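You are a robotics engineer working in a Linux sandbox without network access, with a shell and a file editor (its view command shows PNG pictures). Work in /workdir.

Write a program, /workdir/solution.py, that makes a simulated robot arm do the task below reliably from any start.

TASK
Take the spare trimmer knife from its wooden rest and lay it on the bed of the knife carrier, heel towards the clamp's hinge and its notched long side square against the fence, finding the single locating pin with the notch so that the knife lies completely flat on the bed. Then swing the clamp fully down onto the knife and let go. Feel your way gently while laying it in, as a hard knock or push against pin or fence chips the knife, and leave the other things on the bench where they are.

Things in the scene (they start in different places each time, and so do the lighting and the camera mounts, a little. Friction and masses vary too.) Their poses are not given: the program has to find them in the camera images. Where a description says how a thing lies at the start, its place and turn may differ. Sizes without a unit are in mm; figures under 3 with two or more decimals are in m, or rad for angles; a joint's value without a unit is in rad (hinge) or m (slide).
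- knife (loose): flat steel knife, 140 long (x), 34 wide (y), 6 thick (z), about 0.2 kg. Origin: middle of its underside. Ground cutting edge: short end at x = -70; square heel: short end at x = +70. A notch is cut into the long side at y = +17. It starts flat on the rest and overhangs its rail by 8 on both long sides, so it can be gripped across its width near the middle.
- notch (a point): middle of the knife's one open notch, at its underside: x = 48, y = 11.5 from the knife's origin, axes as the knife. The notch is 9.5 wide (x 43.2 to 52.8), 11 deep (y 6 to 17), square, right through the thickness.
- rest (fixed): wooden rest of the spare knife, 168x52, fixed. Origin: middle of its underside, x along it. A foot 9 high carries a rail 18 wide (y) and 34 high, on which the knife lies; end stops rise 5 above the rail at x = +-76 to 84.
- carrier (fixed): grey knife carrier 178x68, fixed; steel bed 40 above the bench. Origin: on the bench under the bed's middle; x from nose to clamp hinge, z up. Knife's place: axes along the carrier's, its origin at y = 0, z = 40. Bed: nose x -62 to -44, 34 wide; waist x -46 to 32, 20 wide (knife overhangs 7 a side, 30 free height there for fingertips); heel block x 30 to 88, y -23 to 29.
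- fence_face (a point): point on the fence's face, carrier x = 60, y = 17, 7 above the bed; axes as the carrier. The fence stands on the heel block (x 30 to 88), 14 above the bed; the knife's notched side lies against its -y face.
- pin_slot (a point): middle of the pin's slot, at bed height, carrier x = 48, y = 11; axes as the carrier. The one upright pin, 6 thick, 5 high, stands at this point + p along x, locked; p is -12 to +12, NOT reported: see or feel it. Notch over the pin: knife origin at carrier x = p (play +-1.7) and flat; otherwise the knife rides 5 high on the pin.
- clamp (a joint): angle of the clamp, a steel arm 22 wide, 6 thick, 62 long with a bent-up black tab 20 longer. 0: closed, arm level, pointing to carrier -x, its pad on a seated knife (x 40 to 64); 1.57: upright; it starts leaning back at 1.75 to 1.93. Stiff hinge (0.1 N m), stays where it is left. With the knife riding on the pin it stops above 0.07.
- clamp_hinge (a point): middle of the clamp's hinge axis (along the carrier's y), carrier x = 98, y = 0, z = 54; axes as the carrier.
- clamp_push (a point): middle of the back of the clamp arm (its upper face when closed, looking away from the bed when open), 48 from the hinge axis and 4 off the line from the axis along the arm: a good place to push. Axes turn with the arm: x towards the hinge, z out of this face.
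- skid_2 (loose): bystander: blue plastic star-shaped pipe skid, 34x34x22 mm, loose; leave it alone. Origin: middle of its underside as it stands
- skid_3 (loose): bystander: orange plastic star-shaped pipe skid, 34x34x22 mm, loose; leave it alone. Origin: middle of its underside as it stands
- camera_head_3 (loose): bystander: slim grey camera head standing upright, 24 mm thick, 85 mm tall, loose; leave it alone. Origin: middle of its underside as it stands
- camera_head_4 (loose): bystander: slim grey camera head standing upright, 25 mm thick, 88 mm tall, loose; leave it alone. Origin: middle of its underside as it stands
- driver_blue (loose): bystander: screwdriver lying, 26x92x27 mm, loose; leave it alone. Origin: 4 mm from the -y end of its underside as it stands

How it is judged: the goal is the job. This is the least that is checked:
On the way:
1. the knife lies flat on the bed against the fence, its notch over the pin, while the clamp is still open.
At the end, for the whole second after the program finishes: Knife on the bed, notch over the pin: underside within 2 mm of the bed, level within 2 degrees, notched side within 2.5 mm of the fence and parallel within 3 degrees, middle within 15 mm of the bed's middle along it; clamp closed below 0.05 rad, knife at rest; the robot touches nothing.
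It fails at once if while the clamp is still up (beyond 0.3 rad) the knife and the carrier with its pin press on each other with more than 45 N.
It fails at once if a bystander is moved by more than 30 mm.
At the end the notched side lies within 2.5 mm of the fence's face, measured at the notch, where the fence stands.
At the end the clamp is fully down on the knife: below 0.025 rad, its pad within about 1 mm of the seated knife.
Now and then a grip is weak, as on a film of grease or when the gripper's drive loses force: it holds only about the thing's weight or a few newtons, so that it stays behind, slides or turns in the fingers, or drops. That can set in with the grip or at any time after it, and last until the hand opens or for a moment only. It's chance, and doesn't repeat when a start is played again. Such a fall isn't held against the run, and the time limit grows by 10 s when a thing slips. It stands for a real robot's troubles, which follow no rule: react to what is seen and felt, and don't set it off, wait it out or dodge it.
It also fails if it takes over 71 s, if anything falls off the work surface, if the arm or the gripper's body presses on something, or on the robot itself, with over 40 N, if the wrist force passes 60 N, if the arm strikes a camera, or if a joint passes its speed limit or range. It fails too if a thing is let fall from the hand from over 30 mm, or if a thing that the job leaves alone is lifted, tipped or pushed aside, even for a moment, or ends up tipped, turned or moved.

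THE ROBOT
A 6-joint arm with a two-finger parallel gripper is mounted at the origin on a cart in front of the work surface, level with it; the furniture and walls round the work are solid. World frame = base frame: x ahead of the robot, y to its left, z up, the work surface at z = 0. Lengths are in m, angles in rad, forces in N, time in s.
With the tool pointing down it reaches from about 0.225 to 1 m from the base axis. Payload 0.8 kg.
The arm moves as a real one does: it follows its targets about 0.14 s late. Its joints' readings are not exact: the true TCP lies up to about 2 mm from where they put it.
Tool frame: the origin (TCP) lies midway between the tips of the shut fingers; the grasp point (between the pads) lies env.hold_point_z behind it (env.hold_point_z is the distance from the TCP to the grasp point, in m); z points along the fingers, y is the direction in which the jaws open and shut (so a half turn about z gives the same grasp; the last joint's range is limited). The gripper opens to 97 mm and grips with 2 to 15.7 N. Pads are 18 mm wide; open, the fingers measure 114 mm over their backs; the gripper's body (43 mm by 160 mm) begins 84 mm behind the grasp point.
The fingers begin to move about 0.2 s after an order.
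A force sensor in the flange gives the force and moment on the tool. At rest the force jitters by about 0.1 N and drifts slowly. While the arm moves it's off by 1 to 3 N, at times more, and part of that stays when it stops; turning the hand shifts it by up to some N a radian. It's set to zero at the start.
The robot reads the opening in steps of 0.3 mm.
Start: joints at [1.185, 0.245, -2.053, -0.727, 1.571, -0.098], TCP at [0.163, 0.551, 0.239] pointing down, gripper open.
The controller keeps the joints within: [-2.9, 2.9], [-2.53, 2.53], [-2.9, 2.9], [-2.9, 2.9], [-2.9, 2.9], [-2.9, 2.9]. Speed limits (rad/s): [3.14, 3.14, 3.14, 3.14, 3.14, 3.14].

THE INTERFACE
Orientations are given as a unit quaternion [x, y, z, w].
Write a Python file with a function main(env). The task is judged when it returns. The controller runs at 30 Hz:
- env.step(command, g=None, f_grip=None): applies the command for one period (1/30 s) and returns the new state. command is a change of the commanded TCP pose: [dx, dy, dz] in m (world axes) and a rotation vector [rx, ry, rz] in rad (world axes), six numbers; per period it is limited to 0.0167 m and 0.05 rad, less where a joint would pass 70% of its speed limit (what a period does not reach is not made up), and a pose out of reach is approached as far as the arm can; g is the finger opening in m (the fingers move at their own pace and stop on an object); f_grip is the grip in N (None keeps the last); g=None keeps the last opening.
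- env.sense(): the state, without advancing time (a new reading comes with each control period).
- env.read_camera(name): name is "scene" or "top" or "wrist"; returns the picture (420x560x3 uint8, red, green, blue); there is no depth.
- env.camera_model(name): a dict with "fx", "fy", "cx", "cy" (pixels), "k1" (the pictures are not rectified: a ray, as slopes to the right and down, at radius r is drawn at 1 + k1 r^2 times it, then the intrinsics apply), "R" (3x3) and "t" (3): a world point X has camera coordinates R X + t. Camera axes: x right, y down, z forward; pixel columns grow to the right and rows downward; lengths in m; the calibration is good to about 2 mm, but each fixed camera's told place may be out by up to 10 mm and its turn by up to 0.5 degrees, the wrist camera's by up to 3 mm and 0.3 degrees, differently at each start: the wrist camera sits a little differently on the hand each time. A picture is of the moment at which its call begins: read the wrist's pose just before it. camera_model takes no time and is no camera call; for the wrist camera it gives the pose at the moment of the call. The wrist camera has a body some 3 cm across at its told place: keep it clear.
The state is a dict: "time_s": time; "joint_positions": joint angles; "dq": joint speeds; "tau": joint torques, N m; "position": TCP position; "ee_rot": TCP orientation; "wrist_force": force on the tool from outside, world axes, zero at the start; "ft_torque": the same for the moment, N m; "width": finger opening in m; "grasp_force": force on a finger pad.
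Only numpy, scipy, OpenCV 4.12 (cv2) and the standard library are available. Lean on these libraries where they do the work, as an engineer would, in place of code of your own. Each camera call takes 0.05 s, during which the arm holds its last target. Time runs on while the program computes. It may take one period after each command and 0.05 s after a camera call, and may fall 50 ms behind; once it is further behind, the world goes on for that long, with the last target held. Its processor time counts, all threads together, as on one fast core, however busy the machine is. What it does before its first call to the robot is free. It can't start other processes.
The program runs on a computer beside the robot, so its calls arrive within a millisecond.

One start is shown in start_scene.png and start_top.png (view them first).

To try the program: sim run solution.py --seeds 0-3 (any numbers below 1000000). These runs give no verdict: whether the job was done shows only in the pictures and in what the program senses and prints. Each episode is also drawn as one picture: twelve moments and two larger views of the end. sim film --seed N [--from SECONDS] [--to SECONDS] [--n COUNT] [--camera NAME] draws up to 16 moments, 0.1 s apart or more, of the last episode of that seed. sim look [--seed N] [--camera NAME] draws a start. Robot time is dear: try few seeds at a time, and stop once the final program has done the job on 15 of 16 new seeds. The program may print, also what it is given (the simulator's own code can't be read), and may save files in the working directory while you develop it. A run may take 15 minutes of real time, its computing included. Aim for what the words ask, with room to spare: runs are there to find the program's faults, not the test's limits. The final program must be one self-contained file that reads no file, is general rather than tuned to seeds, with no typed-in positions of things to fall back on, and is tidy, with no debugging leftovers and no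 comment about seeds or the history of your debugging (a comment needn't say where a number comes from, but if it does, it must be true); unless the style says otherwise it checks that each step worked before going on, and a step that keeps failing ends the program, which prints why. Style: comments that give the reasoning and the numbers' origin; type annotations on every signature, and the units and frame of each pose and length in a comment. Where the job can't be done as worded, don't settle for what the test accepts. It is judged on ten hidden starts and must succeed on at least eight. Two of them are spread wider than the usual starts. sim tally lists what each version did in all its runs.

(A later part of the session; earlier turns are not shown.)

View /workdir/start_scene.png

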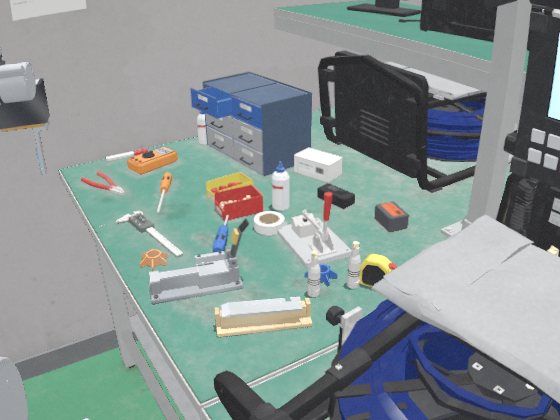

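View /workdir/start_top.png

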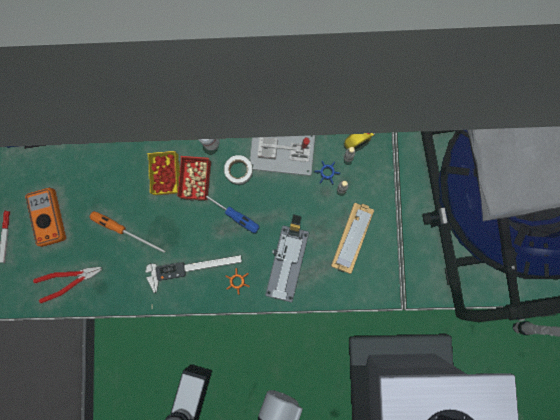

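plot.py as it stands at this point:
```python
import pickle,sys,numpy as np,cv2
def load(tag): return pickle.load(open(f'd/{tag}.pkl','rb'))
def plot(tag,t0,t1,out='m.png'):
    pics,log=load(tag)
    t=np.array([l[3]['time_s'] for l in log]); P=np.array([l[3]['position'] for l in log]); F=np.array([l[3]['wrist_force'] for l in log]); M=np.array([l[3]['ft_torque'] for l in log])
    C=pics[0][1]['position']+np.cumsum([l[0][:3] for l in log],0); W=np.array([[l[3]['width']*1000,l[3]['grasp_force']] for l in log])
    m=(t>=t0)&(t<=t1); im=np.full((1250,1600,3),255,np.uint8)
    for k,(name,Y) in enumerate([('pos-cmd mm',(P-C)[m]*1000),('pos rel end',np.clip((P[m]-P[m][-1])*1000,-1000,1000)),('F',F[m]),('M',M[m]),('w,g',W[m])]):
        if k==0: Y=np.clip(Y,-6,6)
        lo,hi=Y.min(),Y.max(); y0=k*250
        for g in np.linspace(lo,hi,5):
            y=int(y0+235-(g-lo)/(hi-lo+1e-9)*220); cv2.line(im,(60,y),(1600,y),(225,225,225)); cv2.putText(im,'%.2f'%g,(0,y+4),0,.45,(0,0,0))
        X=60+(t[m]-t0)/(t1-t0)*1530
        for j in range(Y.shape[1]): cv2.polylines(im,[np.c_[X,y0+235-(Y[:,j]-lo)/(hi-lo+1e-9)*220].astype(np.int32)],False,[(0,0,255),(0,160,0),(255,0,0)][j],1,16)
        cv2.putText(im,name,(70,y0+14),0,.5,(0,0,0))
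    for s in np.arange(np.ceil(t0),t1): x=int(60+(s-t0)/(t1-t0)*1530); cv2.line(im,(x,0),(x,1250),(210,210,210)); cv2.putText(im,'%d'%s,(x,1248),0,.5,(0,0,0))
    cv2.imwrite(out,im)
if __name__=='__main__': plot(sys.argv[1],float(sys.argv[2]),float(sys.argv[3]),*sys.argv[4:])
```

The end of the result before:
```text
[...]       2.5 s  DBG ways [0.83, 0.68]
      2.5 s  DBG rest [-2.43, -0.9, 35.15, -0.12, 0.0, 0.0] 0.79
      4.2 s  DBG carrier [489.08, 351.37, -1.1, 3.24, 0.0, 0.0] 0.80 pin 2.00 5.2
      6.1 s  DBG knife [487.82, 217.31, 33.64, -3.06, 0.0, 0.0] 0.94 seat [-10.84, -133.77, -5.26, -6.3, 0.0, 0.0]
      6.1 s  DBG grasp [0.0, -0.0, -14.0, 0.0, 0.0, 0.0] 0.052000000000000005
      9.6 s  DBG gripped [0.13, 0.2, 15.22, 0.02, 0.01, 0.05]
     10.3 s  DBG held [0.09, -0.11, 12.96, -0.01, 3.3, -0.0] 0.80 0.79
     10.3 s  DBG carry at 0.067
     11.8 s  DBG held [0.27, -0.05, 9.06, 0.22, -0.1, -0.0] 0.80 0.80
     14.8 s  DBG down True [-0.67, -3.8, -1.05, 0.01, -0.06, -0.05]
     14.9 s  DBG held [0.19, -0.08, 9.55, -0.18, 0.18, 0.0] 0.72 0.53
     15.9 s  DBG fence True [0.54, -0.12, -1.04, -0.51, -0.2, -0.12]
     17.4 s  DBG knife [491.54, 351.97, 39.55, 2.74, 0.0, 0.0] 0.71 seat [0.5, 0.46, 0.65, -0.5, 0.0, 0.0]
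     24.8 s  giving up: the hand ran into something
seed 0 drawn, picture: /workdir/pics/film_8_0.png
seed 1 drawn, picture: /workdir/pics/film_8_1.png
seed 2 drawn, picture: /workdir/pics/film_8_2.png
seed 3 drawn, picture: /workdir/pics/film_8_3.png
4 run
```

```bash
cd /workdir; python3 plot.py 74300 14.5 18; python3 plot.py 10184 21 27 m2.png;python3 plot.py 74300 27 30 m3.png; sim film --seed 0 --from 21 --to 26.5 --n 12 --camera wrist
```

View /workdir/m.png

View /workdir/m2.png

View /workdir/m3.png

View /workdir/pics/film_8_0.png

```text
picture: /workdir/pics/part_0_0.png
```

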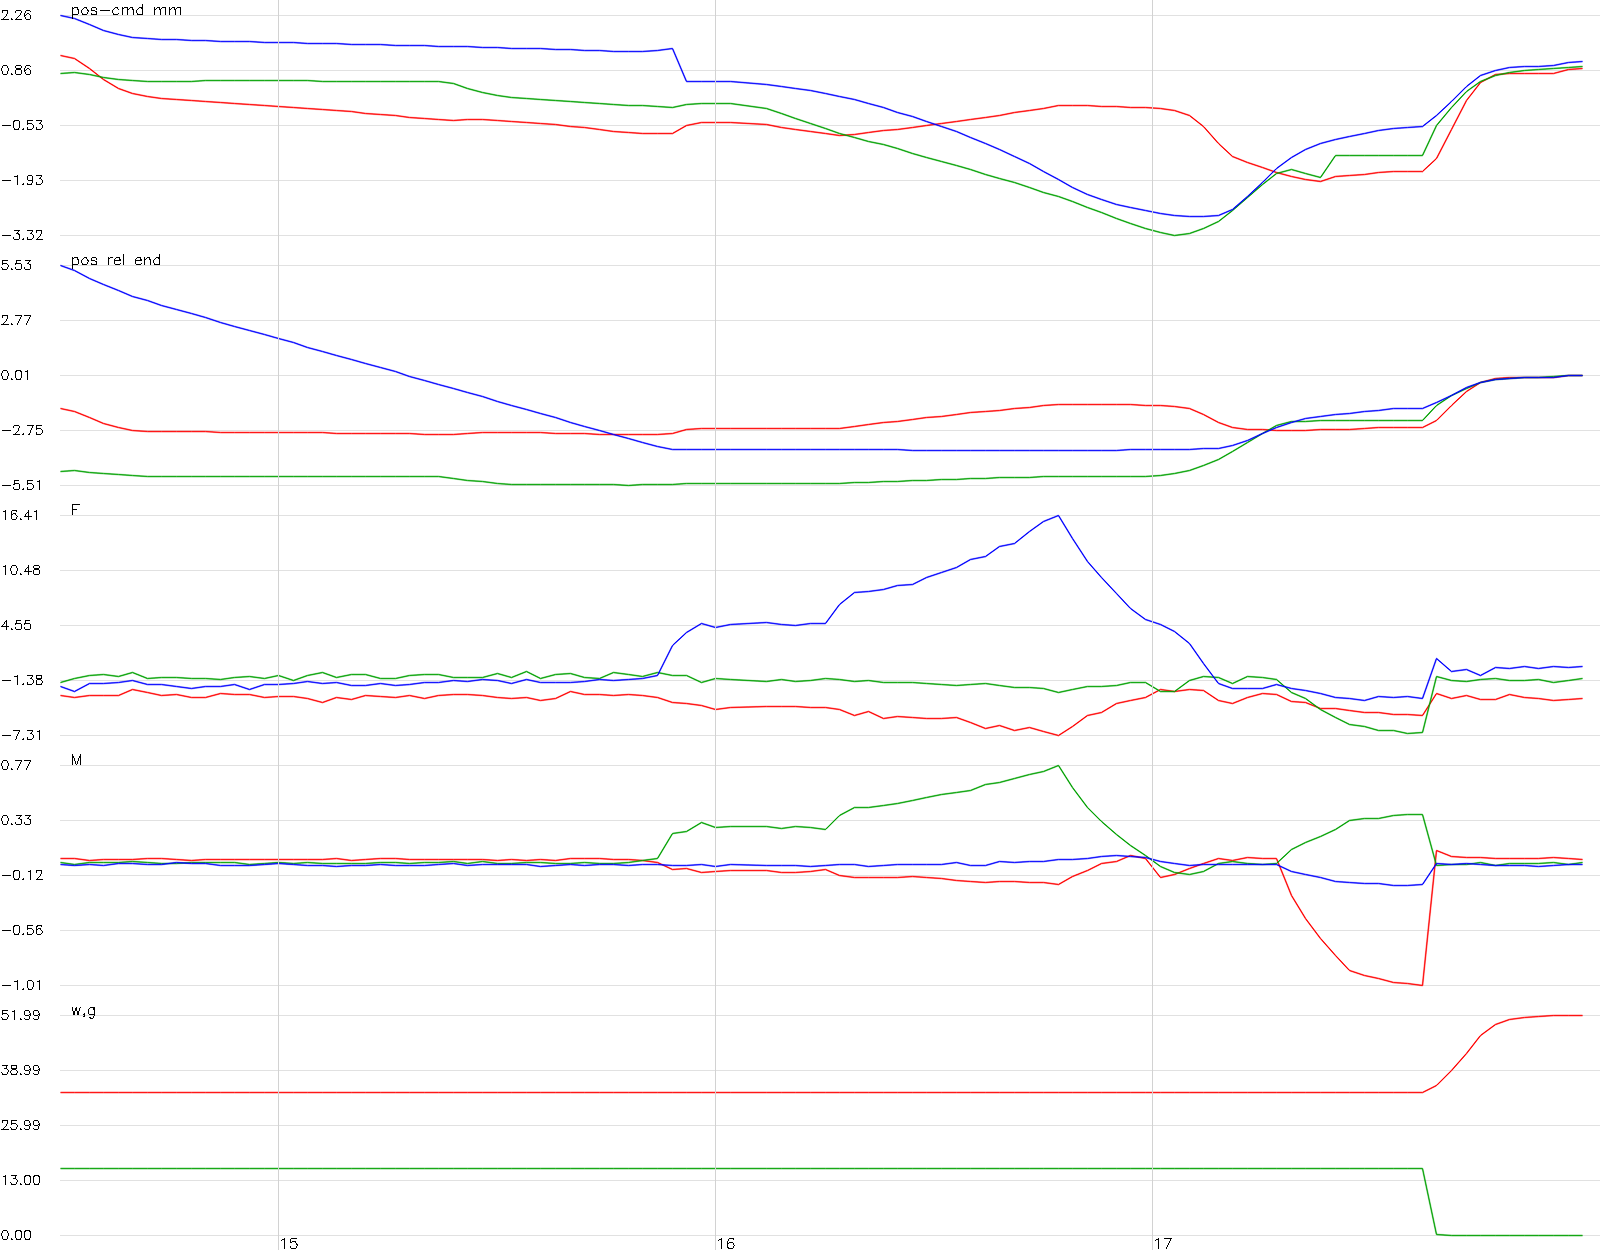

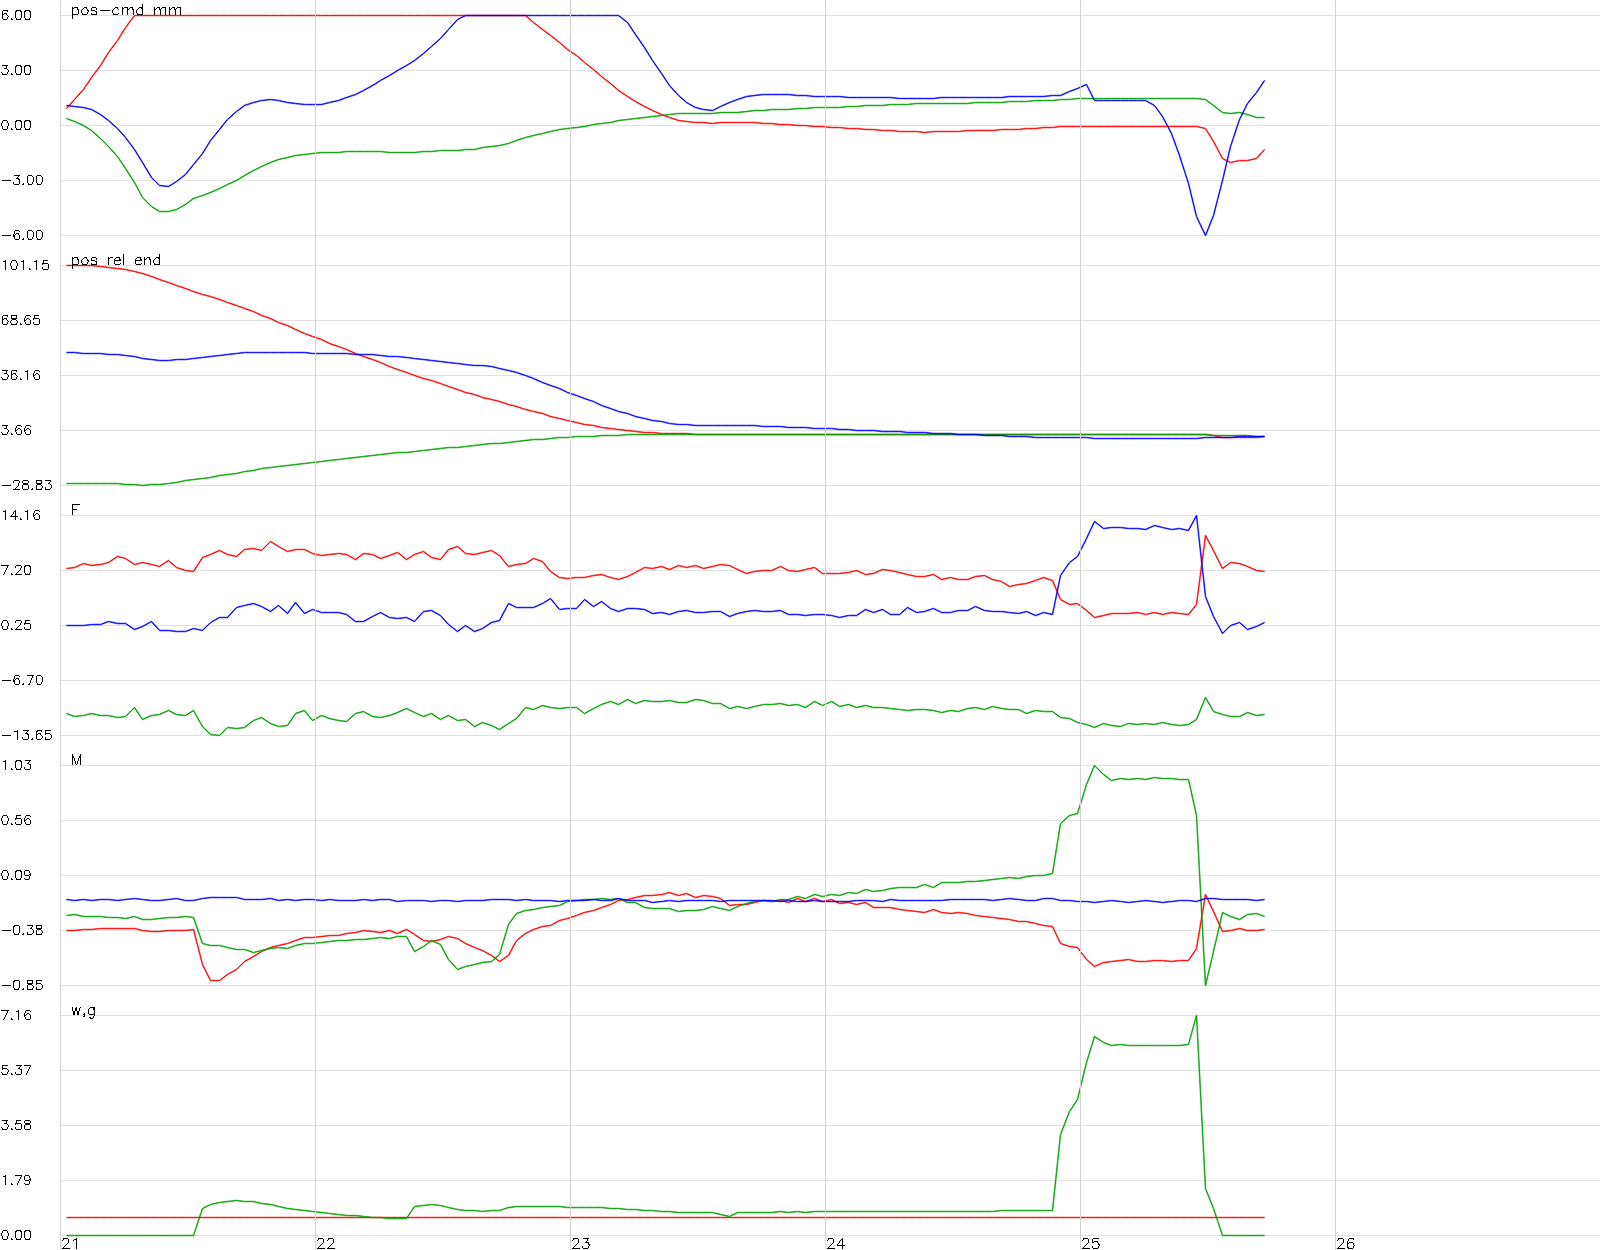

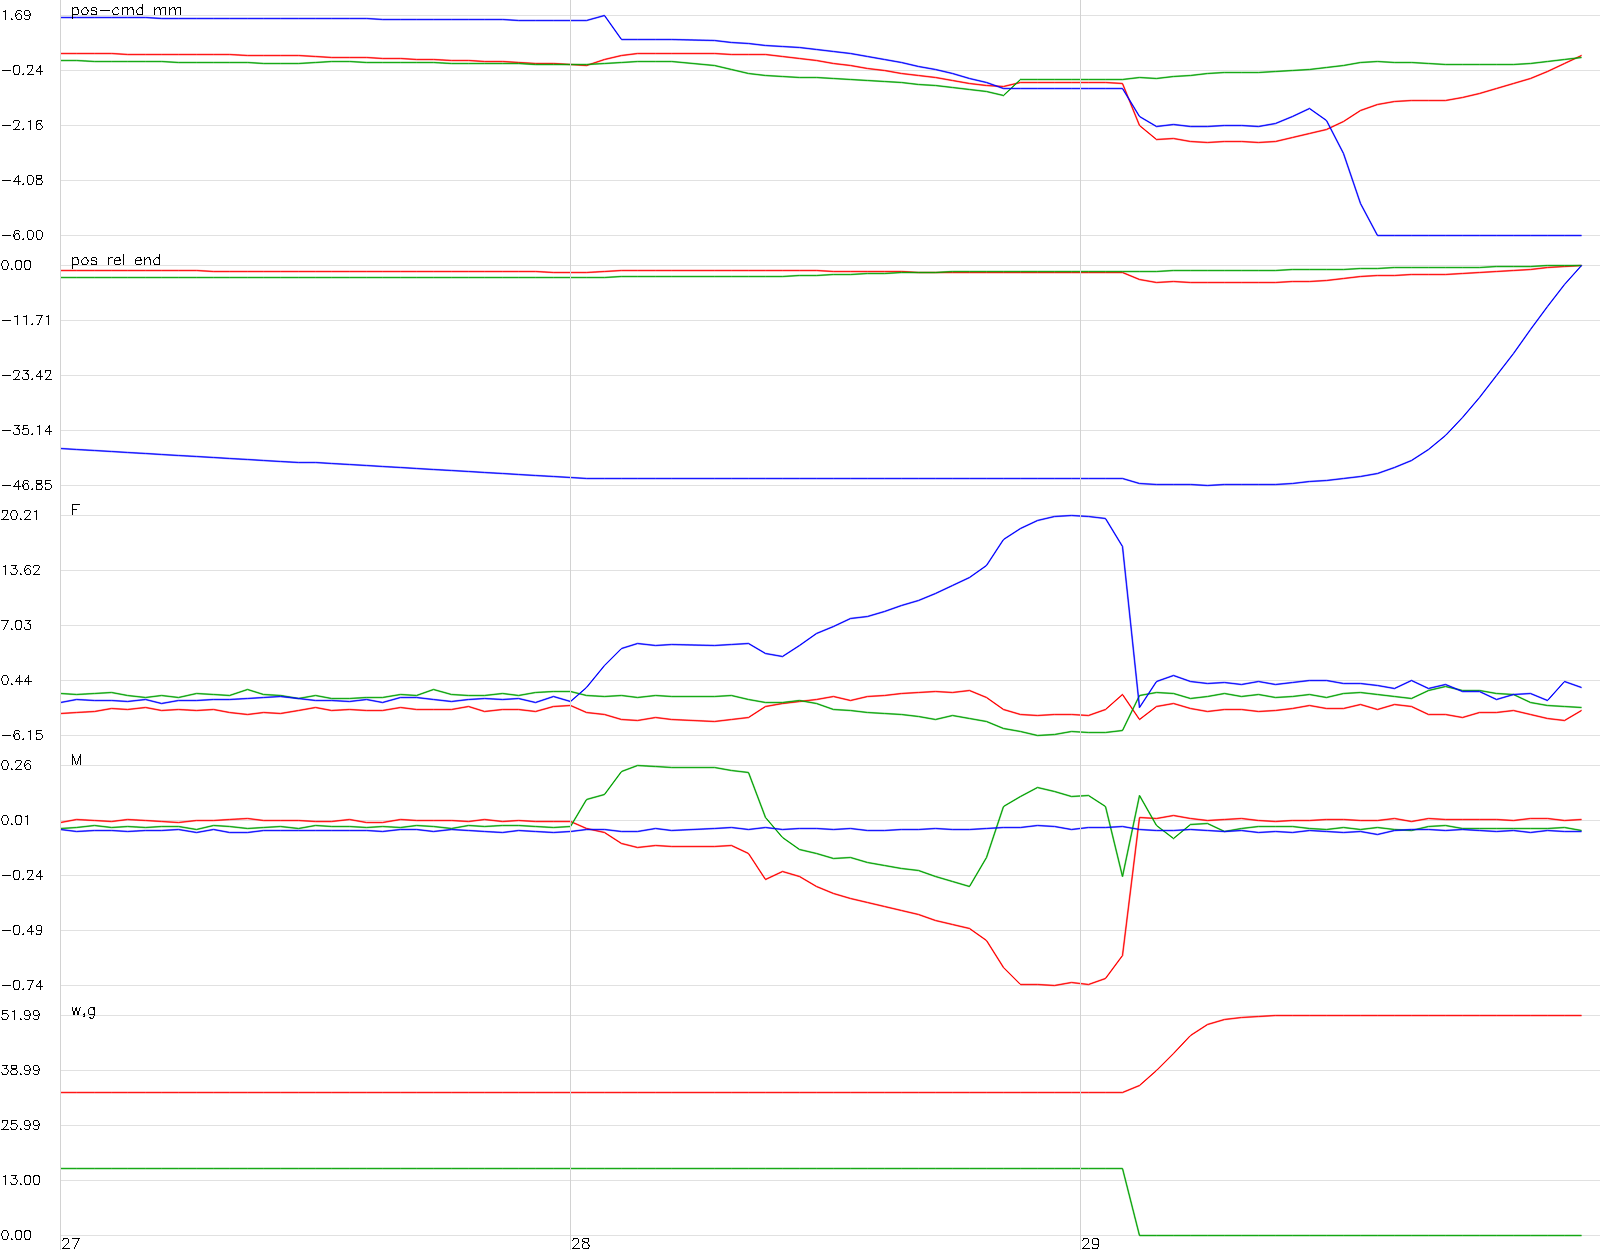

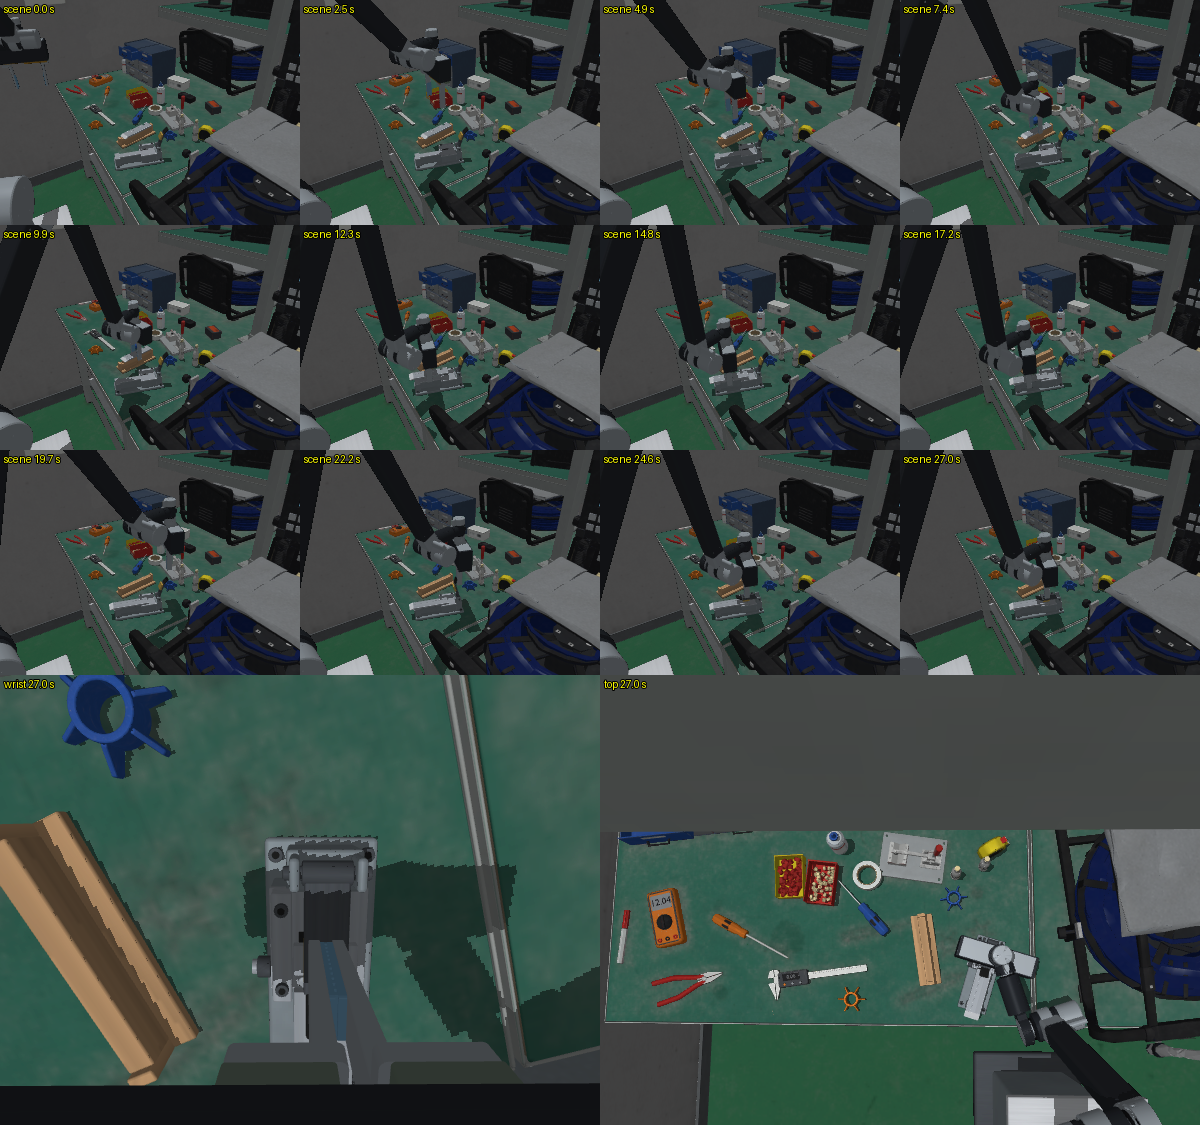

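```bash
cd /workdir; cat > kin.py <<'E'
from plot import *
from scipy.optimize import least_squares
from scipy.spatial.transform import Rotation as Rot
np.set_printoptions(precision=4,suppress=True,linewidth=160)
pics,log=load('90166')
Q=np.array([l[3]['joint_positions'] for l in log]);P=np.array([l[3]['position'] for l in log]);Z=Rot.from_quat([l[3]['ee_rot'] for l in log]).as_matrix()[:,:,2]
def fk(x,Q):
    r=x[0]*np.sin(Q[:,1])+x[1]*np.sin(Q[:,1]-Q[:,2])+x[2]; z=x[3]+x[0]*np.cos(Q[:,1])+x[1]*np.cos(Q[:,1]-Q[:,2])
    return np.c_[r*np.cos(Q[:,0])-x[4]*np.sin(Q[:,0]),r*np.sin(Q[:,0])+x[4]*np.cos(Q[:,0]),z]
r=least_squares(lambda x:(fk(x,Q)+x[5]*Z-P).ravel(),[.5,.5,.1,.1,.05,.2]); X=r.x; print(X,r.fun.std())
def jplot(tag,t0,t1,out):
    pics,log=load(tag)
    t=np.array([l[3]['time_s'] for l in log]);Q=np.array([l[3]['joint_positions'] for l in log]);T=np.array([l[3]['tau'] for l in log]);P=np.array([l[3]['position'] for l in log])
    C=pics[0][1]['position']+np.cumsum([l[0][:3] for l in log],0); m=(t>t0)&(t<t1)
    QC=np.array([least_squares(lambda q:(fk(X,q[None])[0]+[0,0,-X[5]]-c)*1e3,q[:3]).x for c,q in zip(C[m],Q[m])])
    im=np.full((1500,1600,3),255,np.uint8); q=Q[m]
    rows=[('q%d cmd,meas mrad'%j,np.c_[QC[:,j]-q[0,j],q[:,j]-q[0,j]]*1e3) for j in range(3)]+[('tau',T[m][:,:4]-T[m][0,:4]),('xy',(P[m]-P[m][-1])[:,:2]*1e3),('tilt',np.c_[q[:,1]-q[:,2]+q[:,3]-np.pi/2,q[:,4]-np.pi/2]*1e3)]
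    for k,(name,Y) in enumerate(rows):
        lo,hi=Y.min(),Y.max(); y0=k*250
        for g in np.linspace(lo,hi,5):
            y=int(y0+235-(g-lo)/(hi-lo+1e-9)*220); cv2.line(im,(60,y),(1600,y),(225,225,225)); cv2.putText(im,'%.2f'%g,(0,y+4),0,.45,(0,0,0))
        Xx=60+(t[m]-t0)/(t1-t0)*1530
        for j in range(Y.shape[1]): cv2.polylines(im,[np.c_[Xx,y0+235-(Y[:,j]-lo)/(hi-lo+1e-9)*220].astype(np.int32)],False,[(0,0,255),(0,160,0),(255,0,0),(0,0,0)][j],1,16)
        cv2.putText(im,name,(70,y0+14),0,.5,(0,0,0))
    for s in np.arange(np.ceil(t0),t1): x=int(60+(s-t0)/(t1-t0)*1530); cv2.line(im,(x,0),(x,1500),(210,210,210)); cv2.putText(im,'%d'%s,(x,1498),0,.5,(0,0,0))
    cv2.imwrite(out,im)
jplot(sys.argv[1],float(sys.argv[2]),float(sys.argv[3]),sys.argv[4])
E
python3 kin.py 90166 12.4 17.6 m.png;python3 kin.py 26883 11.4 16.2 m2.png
```

View /workdir/m.png

View /workdir/m2.png

```text
[0.4911 0.4096 0.1469 0.2423 0.0565 0.2075] 0.00032559562767258673
[0.4911 0.4096 0.1469 0.2423 0.0565 0.2075] 0.00032559562767258673
```

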